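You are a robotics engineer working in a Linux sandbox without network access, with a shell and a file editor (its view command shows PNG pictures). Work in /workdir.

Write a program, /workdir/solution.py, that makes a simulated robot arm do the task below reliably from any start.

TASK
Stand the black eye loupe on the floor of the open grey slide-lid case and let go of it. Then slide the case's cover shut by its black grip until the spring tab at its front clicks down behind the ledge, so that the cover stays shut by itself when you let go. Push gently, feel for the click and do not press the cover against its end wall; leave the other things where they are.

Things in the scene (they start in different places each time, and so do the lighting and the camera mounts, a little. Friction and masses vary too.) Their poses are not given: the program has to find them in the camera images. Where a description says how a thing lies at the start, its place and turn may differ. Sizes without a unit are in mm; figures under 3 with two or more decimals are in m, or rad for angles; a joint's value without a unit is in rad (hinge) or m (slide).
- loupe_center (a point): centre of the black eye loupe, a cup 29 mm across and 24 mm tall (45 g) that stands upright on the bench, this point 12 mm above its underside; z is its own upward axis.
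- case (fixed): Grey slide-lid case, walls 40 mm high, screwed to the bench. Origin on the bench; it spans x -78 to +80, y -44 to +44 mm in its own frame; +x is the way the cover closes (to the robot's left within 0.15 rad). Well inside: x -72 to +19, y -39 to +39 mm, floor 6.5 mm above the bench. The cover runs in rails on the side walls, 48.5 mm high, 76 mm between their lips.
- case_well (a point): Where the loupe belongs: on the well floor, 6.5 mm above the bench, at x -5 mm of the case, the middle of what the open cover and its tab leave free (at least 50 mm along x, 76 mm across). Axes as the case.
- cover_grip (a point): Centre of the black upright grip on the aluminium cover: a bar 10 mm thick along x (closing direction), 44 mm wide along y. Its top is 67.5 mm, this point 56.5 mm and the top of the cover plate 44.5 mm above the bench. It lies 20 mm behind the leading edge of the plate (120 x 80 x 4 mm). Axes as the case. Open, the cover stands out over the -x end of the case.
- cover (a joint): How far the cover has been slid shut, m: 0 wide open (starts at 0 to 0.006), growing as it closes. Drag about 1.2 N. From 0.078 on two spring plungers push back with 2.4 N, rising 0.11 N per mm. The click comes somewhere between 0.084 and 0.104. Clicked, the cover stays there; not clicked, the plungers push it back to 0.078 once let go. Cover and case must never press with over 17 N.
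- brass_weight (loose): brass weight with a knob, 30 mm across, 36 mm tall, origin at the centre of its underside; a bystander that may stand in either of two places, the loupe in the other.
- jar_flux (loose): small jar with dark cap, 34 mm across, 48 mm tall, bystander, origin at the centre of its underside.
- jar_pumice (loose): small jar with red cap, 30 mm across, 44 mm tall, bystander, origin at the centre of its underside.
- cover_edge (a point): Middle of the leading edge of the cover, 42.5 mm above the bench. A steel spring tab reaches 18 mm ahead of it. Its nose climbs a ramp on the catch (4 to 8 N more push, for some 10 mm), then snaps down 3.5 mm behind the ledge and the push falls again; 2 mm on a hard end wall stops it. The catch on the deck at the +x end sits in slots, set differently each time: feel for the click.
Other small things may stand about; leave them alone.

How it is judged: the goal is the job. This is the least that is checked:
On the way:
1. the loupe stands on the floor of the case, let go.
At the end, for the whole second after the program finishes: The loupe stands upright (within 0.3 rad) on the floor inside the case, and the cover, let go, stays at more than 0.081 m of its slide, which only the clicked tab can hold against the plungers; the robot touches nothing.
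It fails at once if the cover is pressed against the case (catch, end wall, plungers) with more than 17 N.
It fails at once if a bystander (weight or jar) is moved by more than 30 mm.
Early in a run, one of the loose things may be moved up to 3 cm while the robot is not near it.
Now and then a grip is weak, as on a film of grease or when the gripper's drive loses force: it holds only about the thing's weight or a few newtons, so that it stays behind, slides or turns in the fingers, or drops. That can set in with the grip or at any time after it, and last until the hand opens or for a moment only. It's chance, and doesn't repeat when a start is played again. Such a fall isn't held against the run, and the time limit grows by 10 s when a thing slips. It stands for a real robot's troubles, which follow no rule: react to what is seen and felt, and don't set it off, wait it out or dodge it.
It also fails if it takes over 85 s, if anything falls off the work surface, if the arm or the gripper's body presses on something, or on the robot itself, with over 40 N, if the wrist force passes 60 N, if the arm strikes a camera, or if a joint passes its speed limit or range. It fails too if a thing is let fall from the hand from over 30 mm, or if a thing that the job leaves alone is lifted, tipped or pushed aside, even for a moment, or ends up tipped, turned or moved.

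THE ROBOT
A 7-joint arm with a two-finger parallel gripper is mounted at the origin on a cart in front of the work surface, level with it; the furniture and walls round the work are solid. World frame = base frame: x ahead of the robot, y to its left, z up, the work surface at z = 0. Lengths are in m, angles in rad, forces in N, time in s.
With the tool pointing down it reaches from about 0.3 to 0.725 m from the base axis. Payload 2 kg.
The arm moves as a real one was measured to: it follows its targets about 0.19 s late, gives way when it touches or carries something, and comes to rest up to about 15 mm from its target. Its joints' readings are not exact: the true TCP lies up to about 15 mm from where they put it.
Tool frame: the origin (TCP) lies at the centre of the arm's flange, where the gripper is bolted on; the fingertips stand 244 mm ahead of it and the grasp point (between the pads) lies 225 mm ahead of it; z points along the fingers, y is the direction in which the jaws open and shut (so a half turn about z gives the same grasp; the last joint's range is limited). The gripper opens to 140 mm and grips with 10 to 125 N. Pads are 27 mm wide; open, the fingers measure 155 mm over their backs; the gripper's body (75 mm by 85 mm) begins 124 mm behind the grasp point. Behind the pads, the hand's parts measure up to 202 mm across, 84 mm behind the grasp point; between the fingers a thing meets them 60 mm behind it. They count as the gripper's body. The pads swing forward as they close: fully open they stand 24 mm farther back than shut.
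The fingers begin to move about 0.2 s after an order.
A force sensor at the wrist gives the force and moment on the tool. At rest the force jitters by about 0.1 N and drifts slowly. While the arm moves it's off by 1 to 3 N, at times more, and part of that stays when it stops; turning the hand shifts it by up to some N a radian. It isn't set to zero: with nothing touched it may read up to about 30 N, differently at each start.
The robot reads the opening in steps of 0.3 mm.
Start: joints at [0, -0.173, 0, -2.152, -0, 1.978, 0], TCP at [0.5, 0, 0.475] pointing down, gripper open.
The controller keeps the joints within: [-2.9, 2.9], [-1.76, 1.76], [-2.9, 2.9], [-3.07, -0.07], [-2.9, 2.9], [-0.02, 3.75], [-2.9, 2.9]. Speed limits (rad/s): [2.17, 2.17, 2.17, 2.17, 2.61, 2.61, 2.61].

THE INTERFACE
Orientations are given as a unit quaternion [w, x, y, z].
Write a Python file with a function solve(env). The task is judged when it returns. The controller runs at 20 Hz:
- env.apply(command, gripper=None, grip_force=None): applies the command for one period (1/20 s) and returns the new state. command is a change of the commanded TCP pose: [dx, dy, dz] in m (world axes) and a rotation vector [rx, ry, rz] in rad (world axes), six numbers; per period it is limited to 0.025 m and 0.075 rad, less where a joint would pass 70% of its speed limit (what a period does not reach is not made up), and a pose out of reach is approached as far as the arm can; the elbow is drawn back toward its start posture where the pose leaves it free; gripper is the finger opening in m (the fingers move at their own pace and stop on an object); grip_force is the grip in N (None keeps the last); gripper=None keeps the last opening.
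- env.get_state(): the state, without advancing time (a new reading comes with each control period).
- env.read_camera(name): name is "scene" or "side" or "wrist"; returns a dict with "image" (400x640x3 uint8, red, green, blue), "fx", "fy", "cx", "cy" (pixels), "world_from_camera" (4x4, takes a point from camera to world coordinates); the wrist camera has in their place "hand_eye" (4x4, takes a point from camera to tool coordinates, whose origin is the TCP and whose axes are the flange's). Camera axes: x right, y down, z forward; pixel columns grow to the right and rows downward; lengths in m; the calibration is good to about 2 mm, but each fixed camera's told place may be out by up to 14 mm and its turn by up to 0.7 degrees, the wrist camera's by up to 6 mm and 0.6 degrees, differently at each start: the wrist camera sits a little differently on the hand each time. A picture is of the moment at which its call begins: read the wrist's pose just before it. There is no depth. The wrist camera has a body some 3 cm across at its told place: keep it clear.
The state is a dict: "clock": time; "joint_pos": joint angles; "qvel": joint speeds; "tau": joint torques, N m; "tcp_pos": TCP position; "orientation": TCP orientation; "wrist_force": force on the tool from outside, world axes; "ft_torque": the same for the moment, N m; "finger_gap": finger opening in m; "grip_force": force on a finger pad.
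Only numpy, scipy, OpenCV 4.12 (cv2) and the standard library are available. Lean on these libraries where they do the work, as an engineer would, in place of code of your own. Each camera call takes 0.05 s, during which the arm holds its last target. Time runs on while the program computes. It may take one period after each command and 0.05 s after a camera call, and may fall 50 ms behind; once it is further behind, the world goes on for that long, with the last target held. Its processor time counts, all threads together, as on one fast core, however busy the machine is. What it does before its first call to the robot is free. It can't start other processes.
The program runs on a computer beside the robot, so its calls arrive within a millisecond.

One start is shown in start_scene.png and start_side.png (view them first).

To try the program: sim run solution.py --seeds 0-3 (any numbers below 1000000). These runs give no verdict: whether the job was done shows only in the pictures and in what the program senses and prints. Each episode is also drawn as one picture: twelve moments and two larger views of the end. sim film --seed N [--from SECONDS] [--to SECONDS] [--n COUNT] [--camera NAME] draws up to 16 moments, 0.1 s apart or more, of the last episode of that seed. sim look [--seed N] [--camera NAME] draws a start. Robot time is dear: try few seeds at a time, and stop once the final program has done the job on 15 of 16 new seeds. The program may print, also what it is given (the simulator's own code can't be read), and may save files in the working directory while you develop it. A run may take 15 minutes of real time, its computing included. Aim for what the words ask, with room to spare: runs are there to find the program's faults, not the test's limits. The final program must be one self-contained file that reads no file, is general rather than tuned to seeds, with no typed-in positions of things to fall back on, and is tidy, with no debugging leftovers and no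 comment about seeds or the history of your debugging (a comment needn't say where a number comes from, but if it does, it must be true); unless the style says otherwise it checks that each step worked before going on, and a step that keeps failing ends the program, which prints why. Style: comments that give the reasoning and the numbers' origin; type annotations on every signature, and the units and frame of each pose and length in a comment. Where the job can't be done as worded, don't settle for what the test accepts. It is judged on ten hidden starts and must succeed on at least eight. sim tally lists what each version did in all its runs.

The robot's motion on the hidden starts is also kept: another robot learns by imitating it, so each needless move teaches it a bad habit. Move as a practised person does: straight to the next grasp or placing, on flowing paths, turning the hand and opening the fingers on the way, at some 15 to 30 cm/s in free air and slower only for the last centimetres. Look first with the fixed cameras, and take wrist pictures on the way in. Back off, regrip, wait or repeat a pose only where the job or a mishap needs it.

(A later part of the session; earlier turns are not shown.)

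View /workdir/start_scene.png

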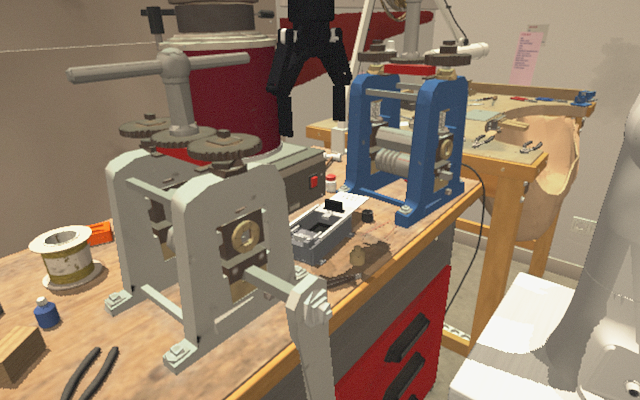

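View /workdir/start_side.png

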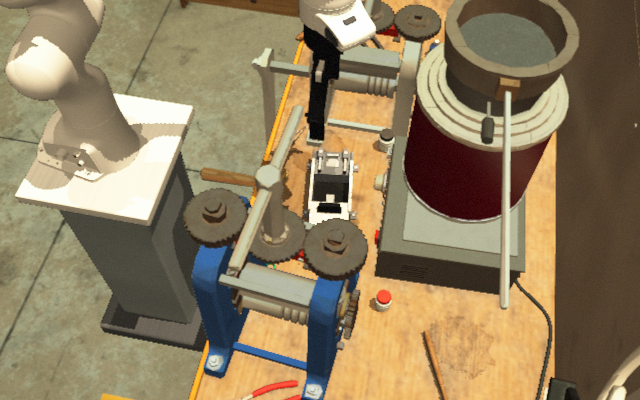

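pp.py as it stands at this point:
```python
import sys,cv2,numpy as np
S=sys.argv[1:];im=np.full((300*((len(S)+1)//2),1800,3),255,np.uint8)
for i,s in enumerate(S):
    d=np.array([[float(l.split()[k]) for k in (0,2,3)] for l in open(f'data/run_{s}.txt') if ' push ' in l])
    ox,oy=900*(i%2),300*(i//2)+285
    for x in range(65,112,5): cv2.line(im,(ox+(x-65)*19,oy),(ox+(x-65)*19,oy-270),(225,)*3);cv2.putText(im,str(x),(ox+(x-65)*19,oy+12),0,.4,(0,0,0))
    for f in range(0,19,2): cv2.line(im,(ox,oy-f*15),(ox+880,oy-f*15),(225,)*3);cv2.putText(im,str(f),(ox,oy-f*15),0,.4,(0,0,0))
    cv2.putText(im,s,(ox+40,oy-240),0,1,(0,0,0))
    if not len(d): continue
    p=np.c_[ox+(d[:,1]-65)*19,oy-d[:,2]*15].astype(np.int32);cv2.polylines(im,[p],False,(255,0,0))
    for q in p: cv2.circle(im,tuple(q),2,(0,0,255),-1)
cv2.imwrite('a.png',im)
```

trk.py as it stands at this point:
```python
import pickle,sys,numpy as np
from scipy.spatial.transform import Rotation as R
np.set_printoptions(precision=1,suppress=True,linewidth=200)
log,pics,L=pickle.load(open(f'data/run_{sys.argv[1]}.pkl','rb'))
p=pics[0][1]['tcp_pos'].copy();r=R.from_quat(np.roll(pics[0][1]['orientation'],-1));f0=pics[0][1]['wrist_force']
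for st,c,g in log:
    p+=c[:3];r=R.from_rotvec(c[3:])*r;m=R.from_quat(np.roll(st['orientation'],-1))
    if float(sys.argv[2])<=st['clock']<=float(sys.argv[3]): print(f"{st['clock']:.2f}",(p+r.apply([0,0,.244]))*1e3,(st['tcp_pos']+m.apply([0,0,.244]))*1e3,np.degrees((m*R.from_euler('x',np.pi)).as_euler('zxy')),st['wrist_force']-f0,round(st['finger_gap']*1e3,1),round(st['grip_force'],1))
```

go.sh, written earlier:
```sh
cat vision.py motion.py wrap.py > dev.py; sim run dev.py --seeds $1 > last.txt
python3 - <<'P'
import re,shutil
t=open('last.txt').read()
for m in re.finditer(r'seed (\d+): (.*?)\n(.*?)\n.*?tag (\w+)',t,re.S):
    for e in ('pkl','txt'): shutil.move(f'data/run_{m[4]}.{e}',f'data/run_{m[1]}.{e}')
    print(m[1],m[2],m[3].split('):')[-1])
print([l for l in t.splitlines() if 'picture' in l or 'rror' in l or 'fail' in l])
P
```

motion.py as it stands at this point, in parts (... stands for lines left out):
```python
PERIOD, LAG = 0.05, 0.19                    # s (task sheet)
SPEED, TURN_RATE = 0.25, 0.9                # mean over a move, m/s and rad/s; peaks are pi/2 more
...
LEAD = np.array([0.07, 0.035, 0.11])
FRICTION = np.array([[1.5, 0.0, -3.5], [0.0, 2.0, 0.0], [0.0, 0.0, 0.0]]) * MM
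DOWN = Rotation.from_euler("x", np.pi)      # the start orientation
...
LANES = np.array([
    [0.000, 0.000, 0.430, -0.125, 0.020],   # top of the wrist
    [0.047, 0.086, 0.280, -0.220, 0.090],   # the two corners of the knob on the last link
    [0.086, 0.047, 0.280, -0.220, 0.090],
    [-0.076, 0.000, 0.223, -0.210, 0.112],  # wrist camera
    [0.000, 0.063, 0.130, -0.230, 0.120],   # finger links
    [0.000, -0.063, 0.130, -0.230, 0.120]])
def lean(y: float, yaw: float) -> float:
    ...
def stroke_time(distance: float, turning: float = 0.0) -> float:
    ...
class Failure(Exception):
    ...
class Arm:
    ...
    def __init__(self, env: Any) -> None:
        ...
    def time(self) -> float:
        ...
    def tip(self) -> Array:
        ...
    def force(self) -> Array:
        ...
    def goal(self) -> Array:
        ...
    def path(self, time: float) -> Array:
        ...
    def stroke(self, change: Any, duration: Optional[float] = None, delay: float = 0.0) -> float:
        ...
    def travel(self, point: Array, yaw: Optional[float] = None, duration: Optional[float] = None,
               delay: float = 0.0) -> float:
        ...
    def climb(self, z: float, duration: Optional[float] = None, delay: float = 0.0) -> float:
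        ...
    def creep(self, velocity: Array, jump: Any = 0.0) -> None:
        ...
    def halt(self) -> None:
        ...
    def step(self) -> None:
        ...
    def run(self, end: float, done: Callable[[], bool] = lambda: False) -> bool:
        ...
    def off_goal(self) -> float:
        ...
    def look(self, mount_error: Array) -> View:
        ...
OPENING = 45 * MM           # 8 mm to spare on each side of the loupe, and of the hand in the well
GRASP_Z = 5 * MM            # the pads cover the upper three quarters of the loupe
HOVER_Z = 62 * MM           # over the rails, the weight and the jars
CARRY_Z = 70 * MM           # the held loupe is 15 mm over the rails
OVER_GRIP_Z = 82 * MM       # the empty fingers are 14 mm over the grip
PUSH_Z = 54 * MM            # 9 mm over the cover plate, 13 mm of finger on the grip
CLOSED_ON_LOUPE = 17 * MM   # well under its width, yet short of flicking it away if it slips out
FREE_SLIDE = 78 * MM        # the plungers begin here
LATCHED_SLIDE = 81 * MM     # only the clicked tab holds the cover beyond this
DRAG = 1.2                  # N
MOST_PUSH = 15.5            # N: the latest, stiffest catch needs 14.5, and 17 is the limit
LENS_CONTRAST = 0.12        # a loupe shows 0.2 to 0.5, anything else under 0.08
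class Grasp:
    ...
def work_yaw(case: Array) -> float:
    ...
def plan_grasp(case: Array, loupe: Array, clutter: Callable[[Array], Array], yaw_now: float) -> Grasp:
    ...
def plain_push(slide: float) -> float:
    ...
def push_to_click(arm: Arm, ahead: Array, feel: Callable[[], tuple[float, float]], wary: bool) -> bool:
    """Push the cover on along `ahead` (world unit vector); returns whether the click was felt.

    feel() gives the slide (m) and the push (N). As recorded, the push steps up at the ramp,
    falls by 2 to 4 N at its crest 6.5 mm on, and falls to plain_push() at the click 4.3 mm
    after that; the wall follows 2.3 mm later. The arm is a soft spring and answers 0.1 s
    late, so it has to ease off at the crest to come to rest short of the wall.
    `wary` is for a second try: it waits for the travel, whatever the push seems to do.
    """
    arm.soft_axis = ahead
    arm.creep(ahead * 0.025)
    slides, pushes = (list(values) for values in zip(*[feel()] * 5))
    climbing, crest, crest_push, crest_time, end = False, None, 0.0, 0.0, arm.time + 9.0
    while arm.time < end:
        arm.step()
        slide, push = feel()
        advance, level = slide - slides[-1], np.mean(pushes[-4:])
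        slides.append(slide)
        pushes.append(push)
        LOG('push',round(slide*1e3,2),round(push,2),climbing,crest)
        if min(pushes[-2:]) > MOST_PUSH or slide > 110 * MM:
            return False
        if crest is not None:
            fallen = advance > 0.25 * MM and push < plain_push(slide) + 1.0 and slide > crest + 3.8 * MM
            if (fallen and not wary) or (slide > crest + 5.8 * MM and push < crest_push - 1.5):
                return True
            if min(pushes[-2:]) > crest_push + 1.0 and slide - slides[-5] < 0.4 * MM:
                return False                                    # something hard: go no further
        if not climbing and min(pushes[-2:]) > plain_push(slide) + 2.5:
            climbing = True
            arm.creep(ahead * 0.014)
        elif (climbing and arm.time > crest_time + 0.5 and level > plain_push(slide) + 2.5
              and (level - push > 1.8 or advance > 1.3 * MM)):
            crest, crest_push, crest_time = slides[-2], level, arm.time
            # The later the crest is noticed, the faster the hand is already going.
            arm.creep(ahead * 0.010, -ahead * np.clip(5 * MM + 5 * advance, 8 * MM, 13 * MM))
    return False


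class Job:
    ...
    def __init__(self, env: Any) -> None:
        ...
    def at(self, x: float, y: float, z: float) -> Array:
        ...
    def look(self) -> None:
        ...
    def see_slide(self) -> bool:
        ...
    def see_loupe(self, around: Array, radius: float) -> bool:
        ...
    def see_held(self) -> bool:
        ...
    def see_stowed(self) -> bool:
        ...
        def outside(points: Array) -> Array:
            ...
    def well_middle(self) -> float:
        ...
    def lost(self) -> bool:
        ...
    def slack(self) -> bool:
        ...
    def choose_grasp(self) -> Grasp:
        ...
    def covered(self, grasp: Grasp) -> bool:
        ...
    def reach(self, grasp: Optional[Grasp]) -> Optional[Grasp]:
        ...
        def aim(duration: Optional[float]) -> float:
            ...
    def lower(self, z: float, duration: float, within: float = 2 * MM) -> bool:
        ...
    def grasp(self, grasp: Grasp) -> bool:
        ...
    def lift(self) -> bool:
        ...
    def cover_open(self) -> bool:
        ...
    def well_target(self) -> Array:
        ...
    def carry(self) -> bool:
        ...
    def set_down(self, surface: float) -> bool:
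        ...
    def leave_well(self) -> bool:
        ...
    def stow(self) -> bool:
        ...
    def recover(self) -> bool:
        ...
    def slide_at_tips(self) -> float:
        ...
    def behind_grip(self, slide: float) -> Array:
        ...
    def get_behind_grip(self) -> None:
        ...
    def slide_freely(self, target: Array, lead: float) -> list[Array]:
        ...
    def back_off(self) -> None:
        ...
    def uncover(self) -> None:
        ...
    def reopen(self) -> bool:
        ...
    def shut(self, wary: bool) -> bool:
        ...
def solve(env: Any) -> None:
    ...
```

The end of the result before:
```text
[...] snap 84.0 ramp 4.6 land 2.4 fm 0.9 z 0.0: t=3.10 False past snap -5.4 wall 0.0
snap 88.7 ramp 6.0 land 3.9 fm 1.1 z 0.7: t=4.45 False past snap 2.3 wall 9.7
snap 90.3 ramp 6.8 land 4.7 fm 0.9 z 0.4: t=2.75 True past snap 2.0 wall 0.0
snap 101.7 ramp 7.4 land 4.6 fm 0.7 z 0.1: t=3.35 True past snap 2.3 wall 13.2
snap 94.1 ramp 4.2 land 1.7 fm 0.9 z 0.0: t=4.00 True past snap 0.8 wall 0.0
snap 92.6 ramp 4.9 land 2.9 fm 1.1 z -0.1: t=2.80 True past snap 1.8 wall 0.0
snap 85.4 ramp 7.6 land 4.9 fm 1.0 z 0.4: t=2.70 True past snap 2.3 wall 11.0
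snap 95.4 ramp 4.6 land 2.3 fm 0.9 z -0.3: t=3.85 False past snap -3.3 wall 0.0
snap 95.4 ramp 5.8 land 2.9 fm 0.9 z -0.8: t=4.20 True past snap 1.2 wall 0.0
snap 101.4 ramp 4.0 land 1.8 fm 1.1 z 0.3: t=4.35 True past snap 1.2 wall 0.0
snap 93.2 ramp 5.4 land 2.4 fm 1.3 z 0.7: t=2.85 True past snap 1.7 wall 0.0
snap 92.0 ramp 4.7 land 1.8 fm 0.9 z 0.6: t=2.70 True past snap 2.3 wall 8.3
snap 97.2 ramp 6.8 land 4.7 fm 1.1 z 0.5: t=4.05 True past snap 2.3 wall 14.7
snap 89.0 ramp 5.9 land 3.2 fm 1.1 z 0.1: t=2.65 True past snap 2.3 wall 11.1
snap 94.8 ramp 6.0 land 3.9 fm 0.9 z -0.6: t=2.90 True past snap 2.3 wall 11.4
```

```bash
cd /workdir; python3 - <<'E'
import numpy as np
for s in (3,5,6):
    d=np.array([[float(l.split()[k]) for k in (0,2,3)] for l in open(f'data/run_{s}.txt') if ' push ' in l])
    k=[l.split()[-1]!='None' for l in open(f'data/run_{s}.txt') if ' push ' in l].index(True)
    print(s,' '.join(f'{x:.1f}/{v:.2f}/{f:.1f}' for x,v,f in zip(d[k-28:k+8,1],np.diff(d[k-29:k+8,1]),d[k-28:k+8,2])))
E
```

```text
3 75.6/0.50/0.8 76.0/0.41/1.0 76.4/0.43/1.0 76.9/0.53/0.5 77.6/0.71/0.5 78.3/0.70/3.1 78.4/0.07/3.5 78.4/0.00/4.0 78.5/0.04/4.3 78.5/0.05/4.8 78.7/0.15/5.0 78.9/0.24/5.8 79.1/0.21/6.6 79.3/0.16/6.7 79.4/0.11/7.9 79.4/0.05/8.3 79.7/0.24/9.1 79.8/0.12/9.8 79.8/0.04/10.1 80.1/0.32/9.3 80.8/0.62/9.9 81.6/0.84/10.0 82.6/0.96/10.2 83.5/0.91/10.5 84.2/0.74/10.4 84.8/0.64/10.3 85.4/0.58/10.2 86.0/0.58/6.2 87.9/1.90/8.4 89.7/1.78/2.0 90.6/0.89/2.4 90.2/-0.37/2.1 90.1/-0.12/0.7 90.1/0.02/1.2 90.1/0.01/1.1 90.1/0.00/1.2
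5 85.0/0.82/4.0 85.7/0.63/4.0 86.2/0.52/4.3 86.6/0.45/4.3 87.1/0.49/4.6 87.7/0.56/4.6 88.4/0.67/4.6 89.2/0.79/4.2 90.0/0.84/5.4 90.5/0.51/7.2 90.5/0.02/6.9 90.5/0.01/7.3 90.6/0.05/7.8 90.7/0.10/8.0 90.9/0.24/8.5 91.1/0.20/9.9 91.2/0.04/10.1 91.2/0.05/10.6 91.5/0.33/11.0 92.2/0.62/10.7 93.0/0.82/10.7 93.9/0.89/10.9 94.7/0.87/11.1 95.5/0.77/11.4 96.2/0.64/11.7 96.7/0.54/12.0 97.2/0.51/12.5 98.0/0.85/9.1 100.0/1.90/10.5 101.7/1.76/3.8 102.2/0.53/3.3 101.5/-0.73/0.5 101.6/0.08/1.6 101.6/0.00/1.5 101.6/0.02/2.2 101.7/0.06/2.7
6 74.8/0.74/2.1 75.4/0.59/1.9 75.9/0.47/2.9 76.1/0.16/3.5 76.1/0.02/3.7 76.2/0.10/4.1 76.4/0.21/4.4 76.6/0.20/5.0 76.7/0.06/5.6 76.8/0.16/5.9 76.9/0.10/6.2 77.0/0.10/6.0 77.2/0.20/7.2 77.3/0.09/7.5 77.5/0.21/7.5 78.1/0.60/7.3 78.7/0.57/8.7 78.8/0.12/9.4 78.9/0.06/9.6 78.9/0.07/10.2 79.0/0.07/10.1 79.3/0.35/10.3 79.9/0.58/10.2 80.6/0.71/10.1 81.5/0.84/10.5 82.3/0.86/11.2 83.2/0.81/11.4 83.8/0.65/7.1 85.7/1.89/9.7 87.4/1.74/5.3 88.1/0.63/2.9 87.7/-0.34/1.0 87.8/0.05/0.4 87.8/0.06/0.0 87.9/0.05/0.6 88.0/0.07/1.6
```

```bash
cd /workdir; python3 - <<'E'
s=open('motion.py').read()
a=s.index("        if not climbing and min(");b=s.index("            # The later the crest")
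s=s[:a]+'''        if level < plain_push(slide) + 2.0:
            foot = slide                                        # not on the ramp yet
        elif not climbing:
            climbing = True
            arm.creep(ahead * 0.014)
        elif arm.time > crest_time + 0.5 and (level - push > 1.8 or (advance > 1.4 * MM and slide > foot + 5 * MM)):
            crest, crest_push, crest_time = slides[-2], level, arm.time
'''+s[b:]
s=s.replace("climbing, crest, crest_push, crest_time, end = False, None, 0.0, 0.0, arm.time + 9.0","foot, climbing, end = slides[0], False, arm.time + 9.0\n    crest, crest_push, crest_time = None, 0.0, 0.0")
s=s.replace("crest + 5.8 * MM","crest + 5.6 * MM").replace("np.clip(5 * MM + 5 * advance, 8 * MM, 13 * MM)","np.clip(6 * MM + 6 * advance, 9 * MM, 18 * MM)").replace("arm.creep(ahead * 0.025)","arm.creep(ahead * 0.022)")
open('motion.py','w').write(s)
E
export OMP_NUM_THREADS=1; python3 pushsim.py | awk '{print $11,$12,$15,$17}' | paste - - - -; bash go.sh 4,11,28,48; for s in 4 11 28 48; do echo == $s; grep -v -E ' (push|free) ' data/run_$s.txt; done; python3 pp.py 4 11 28 48; cat last.txt | grep -E "Done|Stop"
```

View /workdir/a.png

```text
t=4.35 True 2.3 12.9	t=6.30 False 2.3 15.4	t=2.75 True 2.0 0.0	t=3.85 True 2.3 8.9
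t=3.15 True 2.3 16.9	t=3.50 True 2.3 16.8	t=2.90 True 2.3 7.6	t=3.50 True 2.3 9.3
t=5.00 True 2.3 12.8	t=3.05 True 2.3 8.5	t=2.90 True 2.3 10.3	t=2.95 True 1.2 0.0
t=3.50 True 0.8 0.0	t=3.60 True 2.3 7.2	t=3.10 True 2.3 11.5	t=5.00 True 2.3 15.1
t=3.90 True 2.3 8.1	t=2.85 True 1.1 0.0	t=5.50 False 2.3 12.5	t=3.45 True 2.3 6.5
t=5.80 False 2.3 10.9	t=3.20 True 2.3 0.0	t=5.30 False 2.3 12.4	t=6.20 False 2.3 15.4
t=2.90 True 2.0 0.0	t=2.50 True 2.1 0.0	t=2.80 True 2.3 14.0	t=3.95 True 2.3 12.6
t=3.60 True 2.3 11.5	t=2.95 True 1.0 0.0	t=2.90 True 1.3 0.0	t=2.90 True 1.5 0.0
t=4.15 True 2.3 10.8	t=3.10 True 1.8 0.0	t=3.30 True -0.1 0.0	t=3.00 True 2.3 8.9
t=2.85 True 2.3 5.8	t=3.35 True 1.1 0.0	t=2.80 True 2.3 10.8	t=5.70 False 2.3 13.7
4 ran (12.2 s)  {'wrist_N': 12.09, 'joint_speed': 0.49}
11 ran (19.9 s)  {'wrist_N': 12.66, 'joint_speed': 0.47}
28 ran (13.48 s, 0.08 s of it while the program computed)  {'wrist_N': 9.61, 'joint_speed': 0.58}
48 ran (18.15 s)  {'wrist_N': 11.0, 'joint_speed': 0.45}
['seed 4 drawn, picture: /workdir/pics/film_18_4.png', 'seed 11 drawn, picture: /workdir/pics/film_18_11.png', 'seed 28 drawn, picture: /workdir/pics/film_18_28.png', 'seed 48 drawn, picture: /workdir/pics/film_18_48.png']
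== 4
0.05 loupe [126.3 112.5  -0. ] 0.27 True
0.05 Grasp(yaw=np.float64(-0.9967036674512241), offset=array([ 0., -0.,  0.]), room=np.float64(0.06608474119909985), merit=np.float64(0.0017209918410144684)) -0.14227179901611903
0.30 look [ 557.5  -59.2    4.4 1446.     5.1] 0.91 tip [ 52.4  64.6 223.1]
0.35 loupe [126.2 112.7   0. ] 0.28 True
0.60 look [ 556.8  -58.1    5.  1447.2    5. ] 0.89 tip [ 72.1  73.1 169.4]
0.65 loupe [126.9 112.7  -0. ] 0.34 True
0.95 look [ 556.9  -57.7    5.  1447.1    5. ] 0.04 tip [107.3 101.9  94.6]
1.00 loupe [130.1 114.8  -0. ] 0.34 True
1.10 look [ 556.8  -58.1    5.  1447.2    5. ] 0.0 tip [116.9 108.9  74. ]
1.15 loupe [131.  115.5  -0. ] 0.28 True
1.25 look [ 556.8  -58.1    5.  1447.2    5. ] 0.0 tip [125.  114.   63.1]
1.30 loupe [131.4 115.9  -0. ] 0.32 True
2.30 gripped 0.024648 30.293212822725764 [-0.76  1.05  9.19]
2.40 look [ 556.8  -58.1    5.  1447.2    5. ] 0.0 tip [131.  116.3   9.6]
2.45 held [-2.98  0.83 -9.58] 0.35 0.024648 29.005853632818656
2.75 look [ 556.8  -58.1    5.  1447.2    5. ] 0.0 tip [133.6 114.1  30.5]
2.80 held [-2.96  0.84 -9.6 ] 0.41 0.024648 28.99978420663127
3.80 look [ 553.7  -55.4    3.3 1448.7    5.1] 0.79 tip [-7.8  3.3 70.6]
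3.85 held [-2.83  0.82 -9.8 ] 0.5 0.024648 28.99816144874876
4.60 down [-10.4   1.9  18.8] 13.542052723047519 3.1044601926660342
5.35 look [ 553.3  -55.3    3.  1447.     5.1] 0.82 tip [-8.1 -2.9 55.8]
5.40 stowed [-11.98   2.56   6.5 ] 0.49388647079467773
10.90 slide 0.098 0.4
== 11
0.05 loupe [  -2.3 -131.8   -0. ] 0.03 False
4.00 look [ 523.2    8.8    1.1 1424.6   76.6] 0.8 tip [-22.   -1.6  53.6]
4.05 loupe [-156.4   -3.6   -0. ] 0.02 False
4.30 look [ 522.3    6.5   -0.4 1427.8   76.6] 0.67 tip [-77.1   1.3  58.1]
4.35 loupe [-129.9   39.7   -0. ] 0.3 False
4.45 look [ 521.3    3.9   -1.1 1427.8   76.4] 0.88 tip [-115.2   10.2   61.7]
4.50 loupe [-127.    39.7   -0. ] 0.36 True
4.50 Grasp(yaw=np.float64(-1.7137627077587578), offset=array([-0., -0.,  0.]), room=np.float64(0.012974431957434945), merit=np.float64(0.0199834887473926)) 0.0
4.75 look [ 522.     7.3   -2.  1429.9   76.5] 0.87 tip [-126.2   22.    62.8]
4.80 loupe [-128.4   40.1    0. ] 0.42 True
4.90 look [ 522.     7.3   -2.3 1430.2   76.4] 0.87 tip [-125.3   28.3   61.3]
4.95 loupe [-128.6   40.2   -0. ] 0.42 True
5.05 look [ 522.     7.3   -2.  1430.3   76.4] 0.87 tip [-126.5   35.5   61.4]
5.10 loupe [-128.7   40.4   -0. ] 0.41 True
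6.10 gripped 0.024964 30.48433776583532 [-0.09  1.05  5.83]
6.20 look [ 521.6    9.2   -1.  1432.5   76.3] 0.83 tip [-130.6   40.5    5.1]
6.25 held [ -1.58   0.1  -13.18] 0.47 0.024964 30.236524702579572
6.55 look [ 522.2    8.8    0.3 1432.3   76.3] 0.86 tip [-130.    38.3   34.9]
6.60 held [ -1.61   0.06 -13.18] 0.46 0.024964 30.234758951703498
9.90 look [ 523.3   11.     1.2 1428.     6.6] 0.97 tip [-30.9   0.7  57.3]
9.95 held [ -1.69   0.09 -13.16] 0.48 0.024964 30.24318236261479
11.50 down [-7.7 -0.3  8.5] 11.022688500021362 -3.799671406093432
12.30 look [ 523.3   10.3    3.7 1423.4    6.4] 0.92 tip [-6.6 -3.1 58.8]
12.35 stowed [-4.77 -1.23  6.5 ] 0.4138805866241455
18.60 slide 0.095 0.52
== 28
0.13 loupe [150.   74.3   0. ] 0.23 True
0.13 Grasp(yaw=np.float64(-0.49499548492225287), offset=array([ 0., -0.,  0.]), room=np.float64(0.046497749923550144), merit=np.float64(0.002517389715550009)) -0.2360783715259013
0.43 look [ 536.9  -63.7    0.7 1425.1    1.5] 0.92 tip [ 60.7  44.8 221.6]
0.48 loupe [149.8  74.3  -0. ] 0.23 True
0.73 look [ 537.1  -62.9    0.2 1427.6    1.6] 0.92 tip [ 93.1  52.7 158.2]
0.78 loupe [151.4  74.6   0. ] 0.3 True
1.08 look [ 536.8  -62.8    0.1 1428.7    1.6] 0.16 tip [134.8  70.7  85.4]
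1.13 loupe [153.4  75.6   0. ] 0.26 True
1.23 look [ 537.1  -62.9    0.2 1427.6    1.6] 0.0 tip [148.5  74.7  69. ]
1.28 loupe [153.4  76.2   0. ] 0.27 True
2.28 gripped 0.025911999999999998 27.89712867452181 [-1.    1.36 10.52]
2.38 look [ 537.1  -62.9    0.2 1427.6    1.6] 0.0 tip [152.5  76.7  11. ]
2.43 held [-1.19  0.1  -8.63] 0.39 0.025911999999999998 27.91995868642516
2.73 look [ 537.1  -62.9    0.2 1427.6    1.6] 0.0 tip [157.   73.1  32. ]
2.78 held [-1.28  0.2  -8.67] 0.5 0.025911999999999998 27.9238207188223
4.13 look [ 536.   -60.7    0.3 1427.4    1.7] 0.94 tip [-6.5  0.3 71. ]
4.18 held [-1.11  0.27 -8.47] 0.51 0.025911999999999998 27.92289321960652
5.28 down [-10.    1.3  19.9] 2.928742390506901 2.8320014767329575
6.03 look [ 535.7  -60.5    1.3 1424.6    1.5] 0.91 tip [-8.6 -4.8 51.7]
6.08 stowed [-12.7    4.38   6.5 ] 0.5160614252090454
12.18 slide 0.089 0.59
== 48
0.05 loupe [-127.8   48.2   -0. ] 0.27 True
0.05 Grasp(yaw=np.float64(0.05181157422277893), offset=array([-0., -0., -0.]), room=np.float64(-0.0013411501945670007), merit=np.float64(-0.011403321170089357)) 0.06633243599689403
3.80 look [ 532.1  -21.1    1.7 1625.4   76.4] 0.57 tip [-23.1   2.4  51.9]
3.85 loupe [-164.3   13.6    0. ] 0.0 False
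4.10 look [ 531.5  -22.5    4.9 1625.9   76.1] 0.85 tip [-76.1  23.   56. ]
4.15 loupe [-121.3   46.2   -0. ] 0.37 False
4.25 look [ 531.2  -23.9    1.9 1627.2   76.1] 0.76 tip [-113.9   38.7   60.2]
4.30 loupe [-121.7   47.    -0. ] 0.43 True
5.30 gripped 0.024964 28.84954231991287 [1.17 1.69 6.03]
5.40 look [ 530.9  -23.7    2.  1629.    76.1] 0.64 tip [-121.    47.6    6.8]
5.45 held [  0.99   0.02 -12.94] 0.52 0.024964 28.8869615668591
5.70 look [ 531.2  -23.7    1.7 1629.4   76.1] 0.65 tip [-121.6   45.6   28.6]
5.75 held [  0.99  -0.01 -12.94] 0.52 0.024964 28.886075123355113
9.05 look [ 531.7  -18.9    1.6 1626.3    4.8] 0.87 tip [-35.1  -2.6  58.6]
9.10 held [  0.93   0.05 -12.96] 0.58 0.024964 29.015829510317417
10.60 down [-7.7 -0.1 12.4] 7.679509191987321 -0.17273249580286673
11.40 look [ 532.3  -19.3    3.6 1627.4    4.4] 0.71 tip [-8.4 -3.1 59.5]
11.45 stowed [-7.42 -0.23  6.5 ] 0.5479098558425903
16.85 slide 0.098 0.56
    Done: the loupe is in the case and the cover is latched.
    Done: the loupe is in the case and the cover is latched.
    Done: the loupe is in the case and the cover is latched.
    Done: the loupe is in the case and the cover is latched.
```

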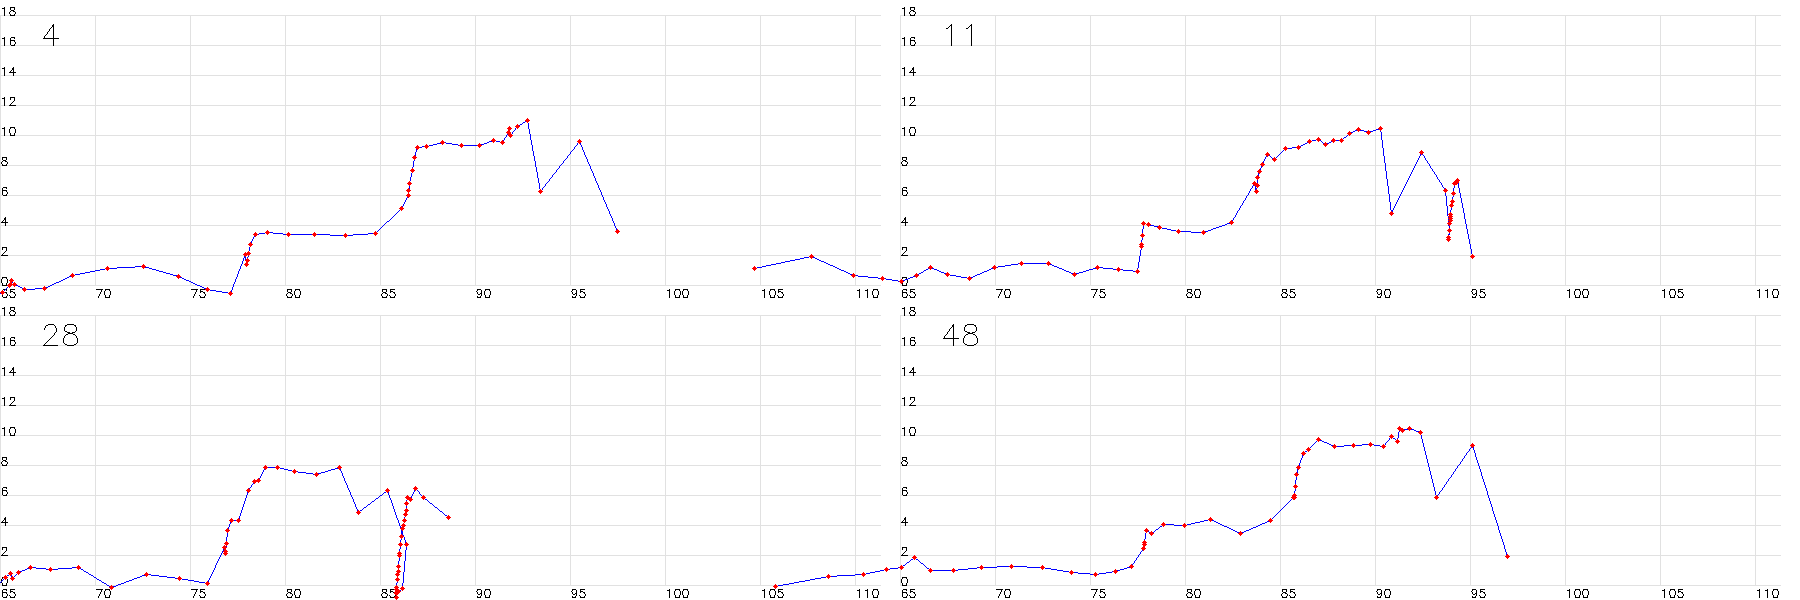

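```bash
cd /workdir; cat > prof.py <<'E'
import pickle,sys,cv2,numpy as np
from scipy.spatial.transform import Rotation as R
S=sys.argv[1:];H=380;im=np.full((H*len(S),1900,3),255,np.uint8)
for i,s in enumerate(S):
    log,pics,L=pickle.load(open(f'data/run_{s}.pkl','rb'));t=np.array([l[0]['clock'] for l in log]);k=1850/max(t[-1],14)
    tip=np.array([l[0]['tcp_pos']+R.from_quat(np.roll(l[0]['orientation'],-1)).apply([0,0,.244]) for l in log]);F=np.array([l[0]['wrist_force'] for l in log]);F-=F[0]
    sp=np.r_[0,np.linalg.norm(np.diff(tip,axis=0),axis=1)/np.diff(t)];y0=H*i+H-30
    def pl(y,c,w=1): cv2.polylines(im,[np.c_[20+t*k,y0-y].astype(np.int32)],False,c,w,cv2.LINE_AA)
    for x in range(int(t[-1])+1): cv2.line(im,(int(20+x*k),y0),(int(20+x*k),y0-340),(230,)*3);cv2.putText(im,str(x),(int(20+x*k),y0+14),0,.45,(0,0,0))
    for y in (0,100,200,300): cv2.line(im,(0,y0-y),(1900,y0-y),(230,)*3)
    pl(sp*1000,(0,0,0),2);pl(tip[:,2]*1500,(255,0,0));pl((tip[:,0]-.35)*1500,(0,0,255));pl((tip[:,1]+.22)*1000,(0,160,0));pl(np.linalg.norm(F,axis=1)*10,(200,0,200));pl(np.array([l[0]['finger_gap'] for l in log])*1000,(0,170,220))
    cv2.putText(im,s+' black speed, blue z, red x, green y, magenta F, yellow gap',(400,y0-325),0,.6,(0,0,0))
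cv2.imwrite('b.png',im)
E
python3 prof.py 4 11 28 48; python3 trk.py 4 4.1 4.9;python3 trk.py 4 9.8 10.5; python3 trk.py 48 15.8 16.5
```

View /workdir/b.png

View /workdir/pics/film_18_11.png

```text
4.10 [552.9 -63.7  52.2] [556. -64.  69.] [-96.1   0.6  -0.9] [ 1.   2.4 -0.6] 24.6 29.0
4.15 [553.3 -66.1  45.2] [555.3 -62.   67. ] [-96.2   0.6  -0.7] [0.2 2.1 0.3] 24.6 29.0
4.20 [553.3 -67.5  38.2] [554. -61.  64.] [-96.2   0.6  -0.4] [1.4 2.4 0.2] 24.6 29.0
4.25 [553.7 -68.   31.7] [552.4 -61.1  60. ] [-96.2   0.6  -0. ] [ 0.6  2.1 -0.9] 24.6 29.0
4.30 [554.5 -67.9  26.3] [551.7 -61.6  55. ] [-96.3   0.6   0.2] [ 1.4  2.  -1.8] 24.6 29.0
4.35 [555.1 -67.6  22.3] [551.4 -62.4  49. ] [-96.4   0.6   0.3] [ 0.6  2.2 -0.9] 24.6 29.0
4.40 [555.4 -67.1  20.2] [551.4 -63.4  42.5] [-96.4   0.5   0.3] [ 0.4  2.1 -0. ] 24.6 29.0
4.45 [555.5 -66.4  20.2] [551.3 -64.2  36. ] [-96.5   0.5   0.5] [ 0.6  1.4 -0.9] 24.6 29.0
4.50 [555.2 -65.7  21.9] [551.2 -64.7  29.9] [-96.5   0.4   0.6] [ 1.2  2.2 -1.4] 24.6 29.0
4.55 [553.  -65.2  25. ] [550.8 -65.   24.9] [-96.5   0.4   0.7] [ 1.1  3.3 -2.5] 24.6 29.0
4.60 [555.1 -65.   23.8] [550.6 -65.5  22.1] [-96.5   0.3   0.8] [-3.   0.6 11. ] 24.6 30.1
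4.65 [553.2 -64.4  23.1] [550.9 -65.9  22.6] [-96.5   0.3   0.8] [1.1 2.6 0.9] 24.6 29.0
4.70 [553.2 -64.   22.8] [551.1 -65.7  22.7] [-96.5   0.3   0.7] [0.9 1.7 1.2] 24.6 29.1
4.75 [553.1 -64.   22.6] [551.1 -65.5  22.7] [-96.5   0.3   0.7] [1.  1.8 1.4] 24.6 29.1
4.80 [553.2 -64.1  22.6] [551.2 -65.3  22.7] [-96.5   0.4   0.7] [0.8 1.3 1.5] 24.6 29.1
4.85 [553.3 -64.1  22.6] [551.2 -65.1  22.7] [-96.4   0.4   0.7] [1.1 2.4 0.4] 34.4 0.0
4.90 [550.1 -64.2  27.5] [551.2 -64.5  22.7] [-96.4   0.4   0.7] [ 1.3  2.4 -0.1] 44.2 0.0
9.80 [544.7 -23.6  60.4] [554.8 -58.4  57.1] [-97.   -1.   -0.1] [ 3.7 -9.9 -1.5] 0.0 5.4
9.85 [544.7 -22.7  60.4] [554.9 -57.8  57.1] [-97.   -1.   -0.1] [ 3.1 -5.  -1.2] 0.0 2.7
9.90 [542.5 -39.2  60.4] [555.1 -55.7  57.2] [-96.9  -1.   -0.1] [ 2.9 -8.4 -2.4] 0.0 4.8
9.95 [542.2 -40.3  60.4] [555.3 -53.7  57.2] [-96.9  -1.   -0.1] [ 2.3 -2.3 -0.8] 0.0 2.5
10.00 [540.2 -54.4  60.3] [555.2 -52.6  57.2] [-96.8  -1.   -0.1] [ 4.1 -2.6 -1.4] 0.0 2.8
10.05 [539.7 -57.8  60.3] [554.8 -52.9  57.3] [-96.8  -1.   -0.1] [ 2.4 -0.4 -0.5] 0.0 1.6
10.10 [539.4 -60.3  60.2] [553.9 -54.4  57.4] [-96.9  -1.   -0.1] [ 0.   3.2 -0.4] 0.0 0.0
10.15 [539.2 -61.9  60.4] [552.  -56.2  57.1] [-97.  -1.   0.] [0.2 2.6 0.2] 0.0 0.0
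10.20 [538.  -63.6  63.8] [549.9 -58.3  56.7] [-97.1  -0.9   0.1] [1.1 3.8 0.7] 0.0 0.0
10.25 [539.3 -65.   68.7] [548.  -60.6  56.4] [-97.2  -0.9   0.2] [ 1.2  3.2 -0.5] 0.0 0.0
10.30 [541.  -65.6  74.2] [546.7 -63.   56.6] [-97.2  -0.9   0.3] [ 0.3  2.4 -0.9] 0.0 0.0
10.35 [542.3 -64.6  79.8] [546.6 -65.2  57.8] [-97.2  -0.9   0.2] [ 0.2  2.5 -1.8] 0.0 0.0
10.40 [542.5 -64.5  85.2] [547.3 -67.1  60. ] [-97.3  -0.9  -0. ] [ 0.6  2.7 -0.8] 0.0 0.0
10.45 [542.1 -64.8  90.4] [547.6 -68.3  63.1] [-97.3  -1.   -0.2] [ 0.7  2.2 -1. ] 0.0 0.0
10.50 [542.  -65.   95.1] [547.6 -68.7  67.2] [-97.3  -1.   -0.2] [-0.2  1.6 -1.2] 0.0 0.0
15.80 [524.9  -8.7  60.2] [533.9 -19.8  57.8] [-86.5  -0.8   0.3] [ 1.6 -9.8 -0.9] 0.0 4.7
15.85 [524.8  -9.8  60.2] [533.8 -18.   57.7] [-86.5  -0.8   0.3] [-0.3 -2.5 -1.6] 0.0 1.8
15.90 [525.2 -17.3  60.2] [533.8 -17.1  57.8] [-86.4  -0.8   0.3] [ 1.  -4.6 -1.6] 0.0 2.8
15.95 [525.3 -20.5  60.2] [533.7 -17.6  57.8] [-86.4  -0.8   0.3] [ 0.9 -2.4 -1.5] 0.0 1.5
16.00 [525.4 -22.8  60.2] [533.5 -18.7  57.7] [-86.6  -0.8   0.3] [-1.  -0.5 -0.2] 0.0 0.0
16.05 [525.1 -24.8  60.6] [532.7 -19.8  57.3] [-86.7  -0.8   0.3] [-0.5 -0.3 -0.4] 0.0 0.0
16.10 [523.5 -27.   64. ] [531.8 -21.1  56.9] [-86.7  -0.8   0.4] [-1.2 -0.6  0. ] 0.0 0.0
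16.15 [523.8 -29.1  68.9] [531.1 -22.8  56.7] [-86.8  -0.8   0.5] [-1.7 -0.1 -1.2] 0.0 0.0
16.20 [524.5 -30.2  74.5] [530.7 -24.8  56.9] [-86.8  -0.9   0.4] [-2.   1.  -1.9] 0.0 0.0
16.25 [525.  -29.4  80. ] [531.  -27.   58.1] [-86.9  -0.9   0.3] [-2.   0.1 -1.5] 0.0 0.0
16.30 [525.  -29.3  85.6] [531.9 -29.2  60.3] [-86.9  -0.9   0.1] [-0.9 -0.4 -0.3] 0.0 0.0
16.35 [524.5 -29.2  90.8] [532.5 -31.1  63.5] [-86.9  -0.9  -0.1] [-0.8 -1.  -0.4] 0.0 0.0
16.40 [524.1 -28.8  95.4] [532.4 -32.2  67.5] [-87.   -0.9  -0.2] [-1.5 -0.7  1.1] 0.0 0.0
16.45 [524.2 -28.2  99. ] [531.9 -32.7  72.2] [-87.   -0.9  -0.2] [-1.8 -1.2  0.7] 0.0 0.0
16.50 [524.7 -27.8 101.2] [531.3 -32.8  77.6] [-87.   -0.9  -0.3] [-1.2 -0.6  0.5] 0.0 0.0
```

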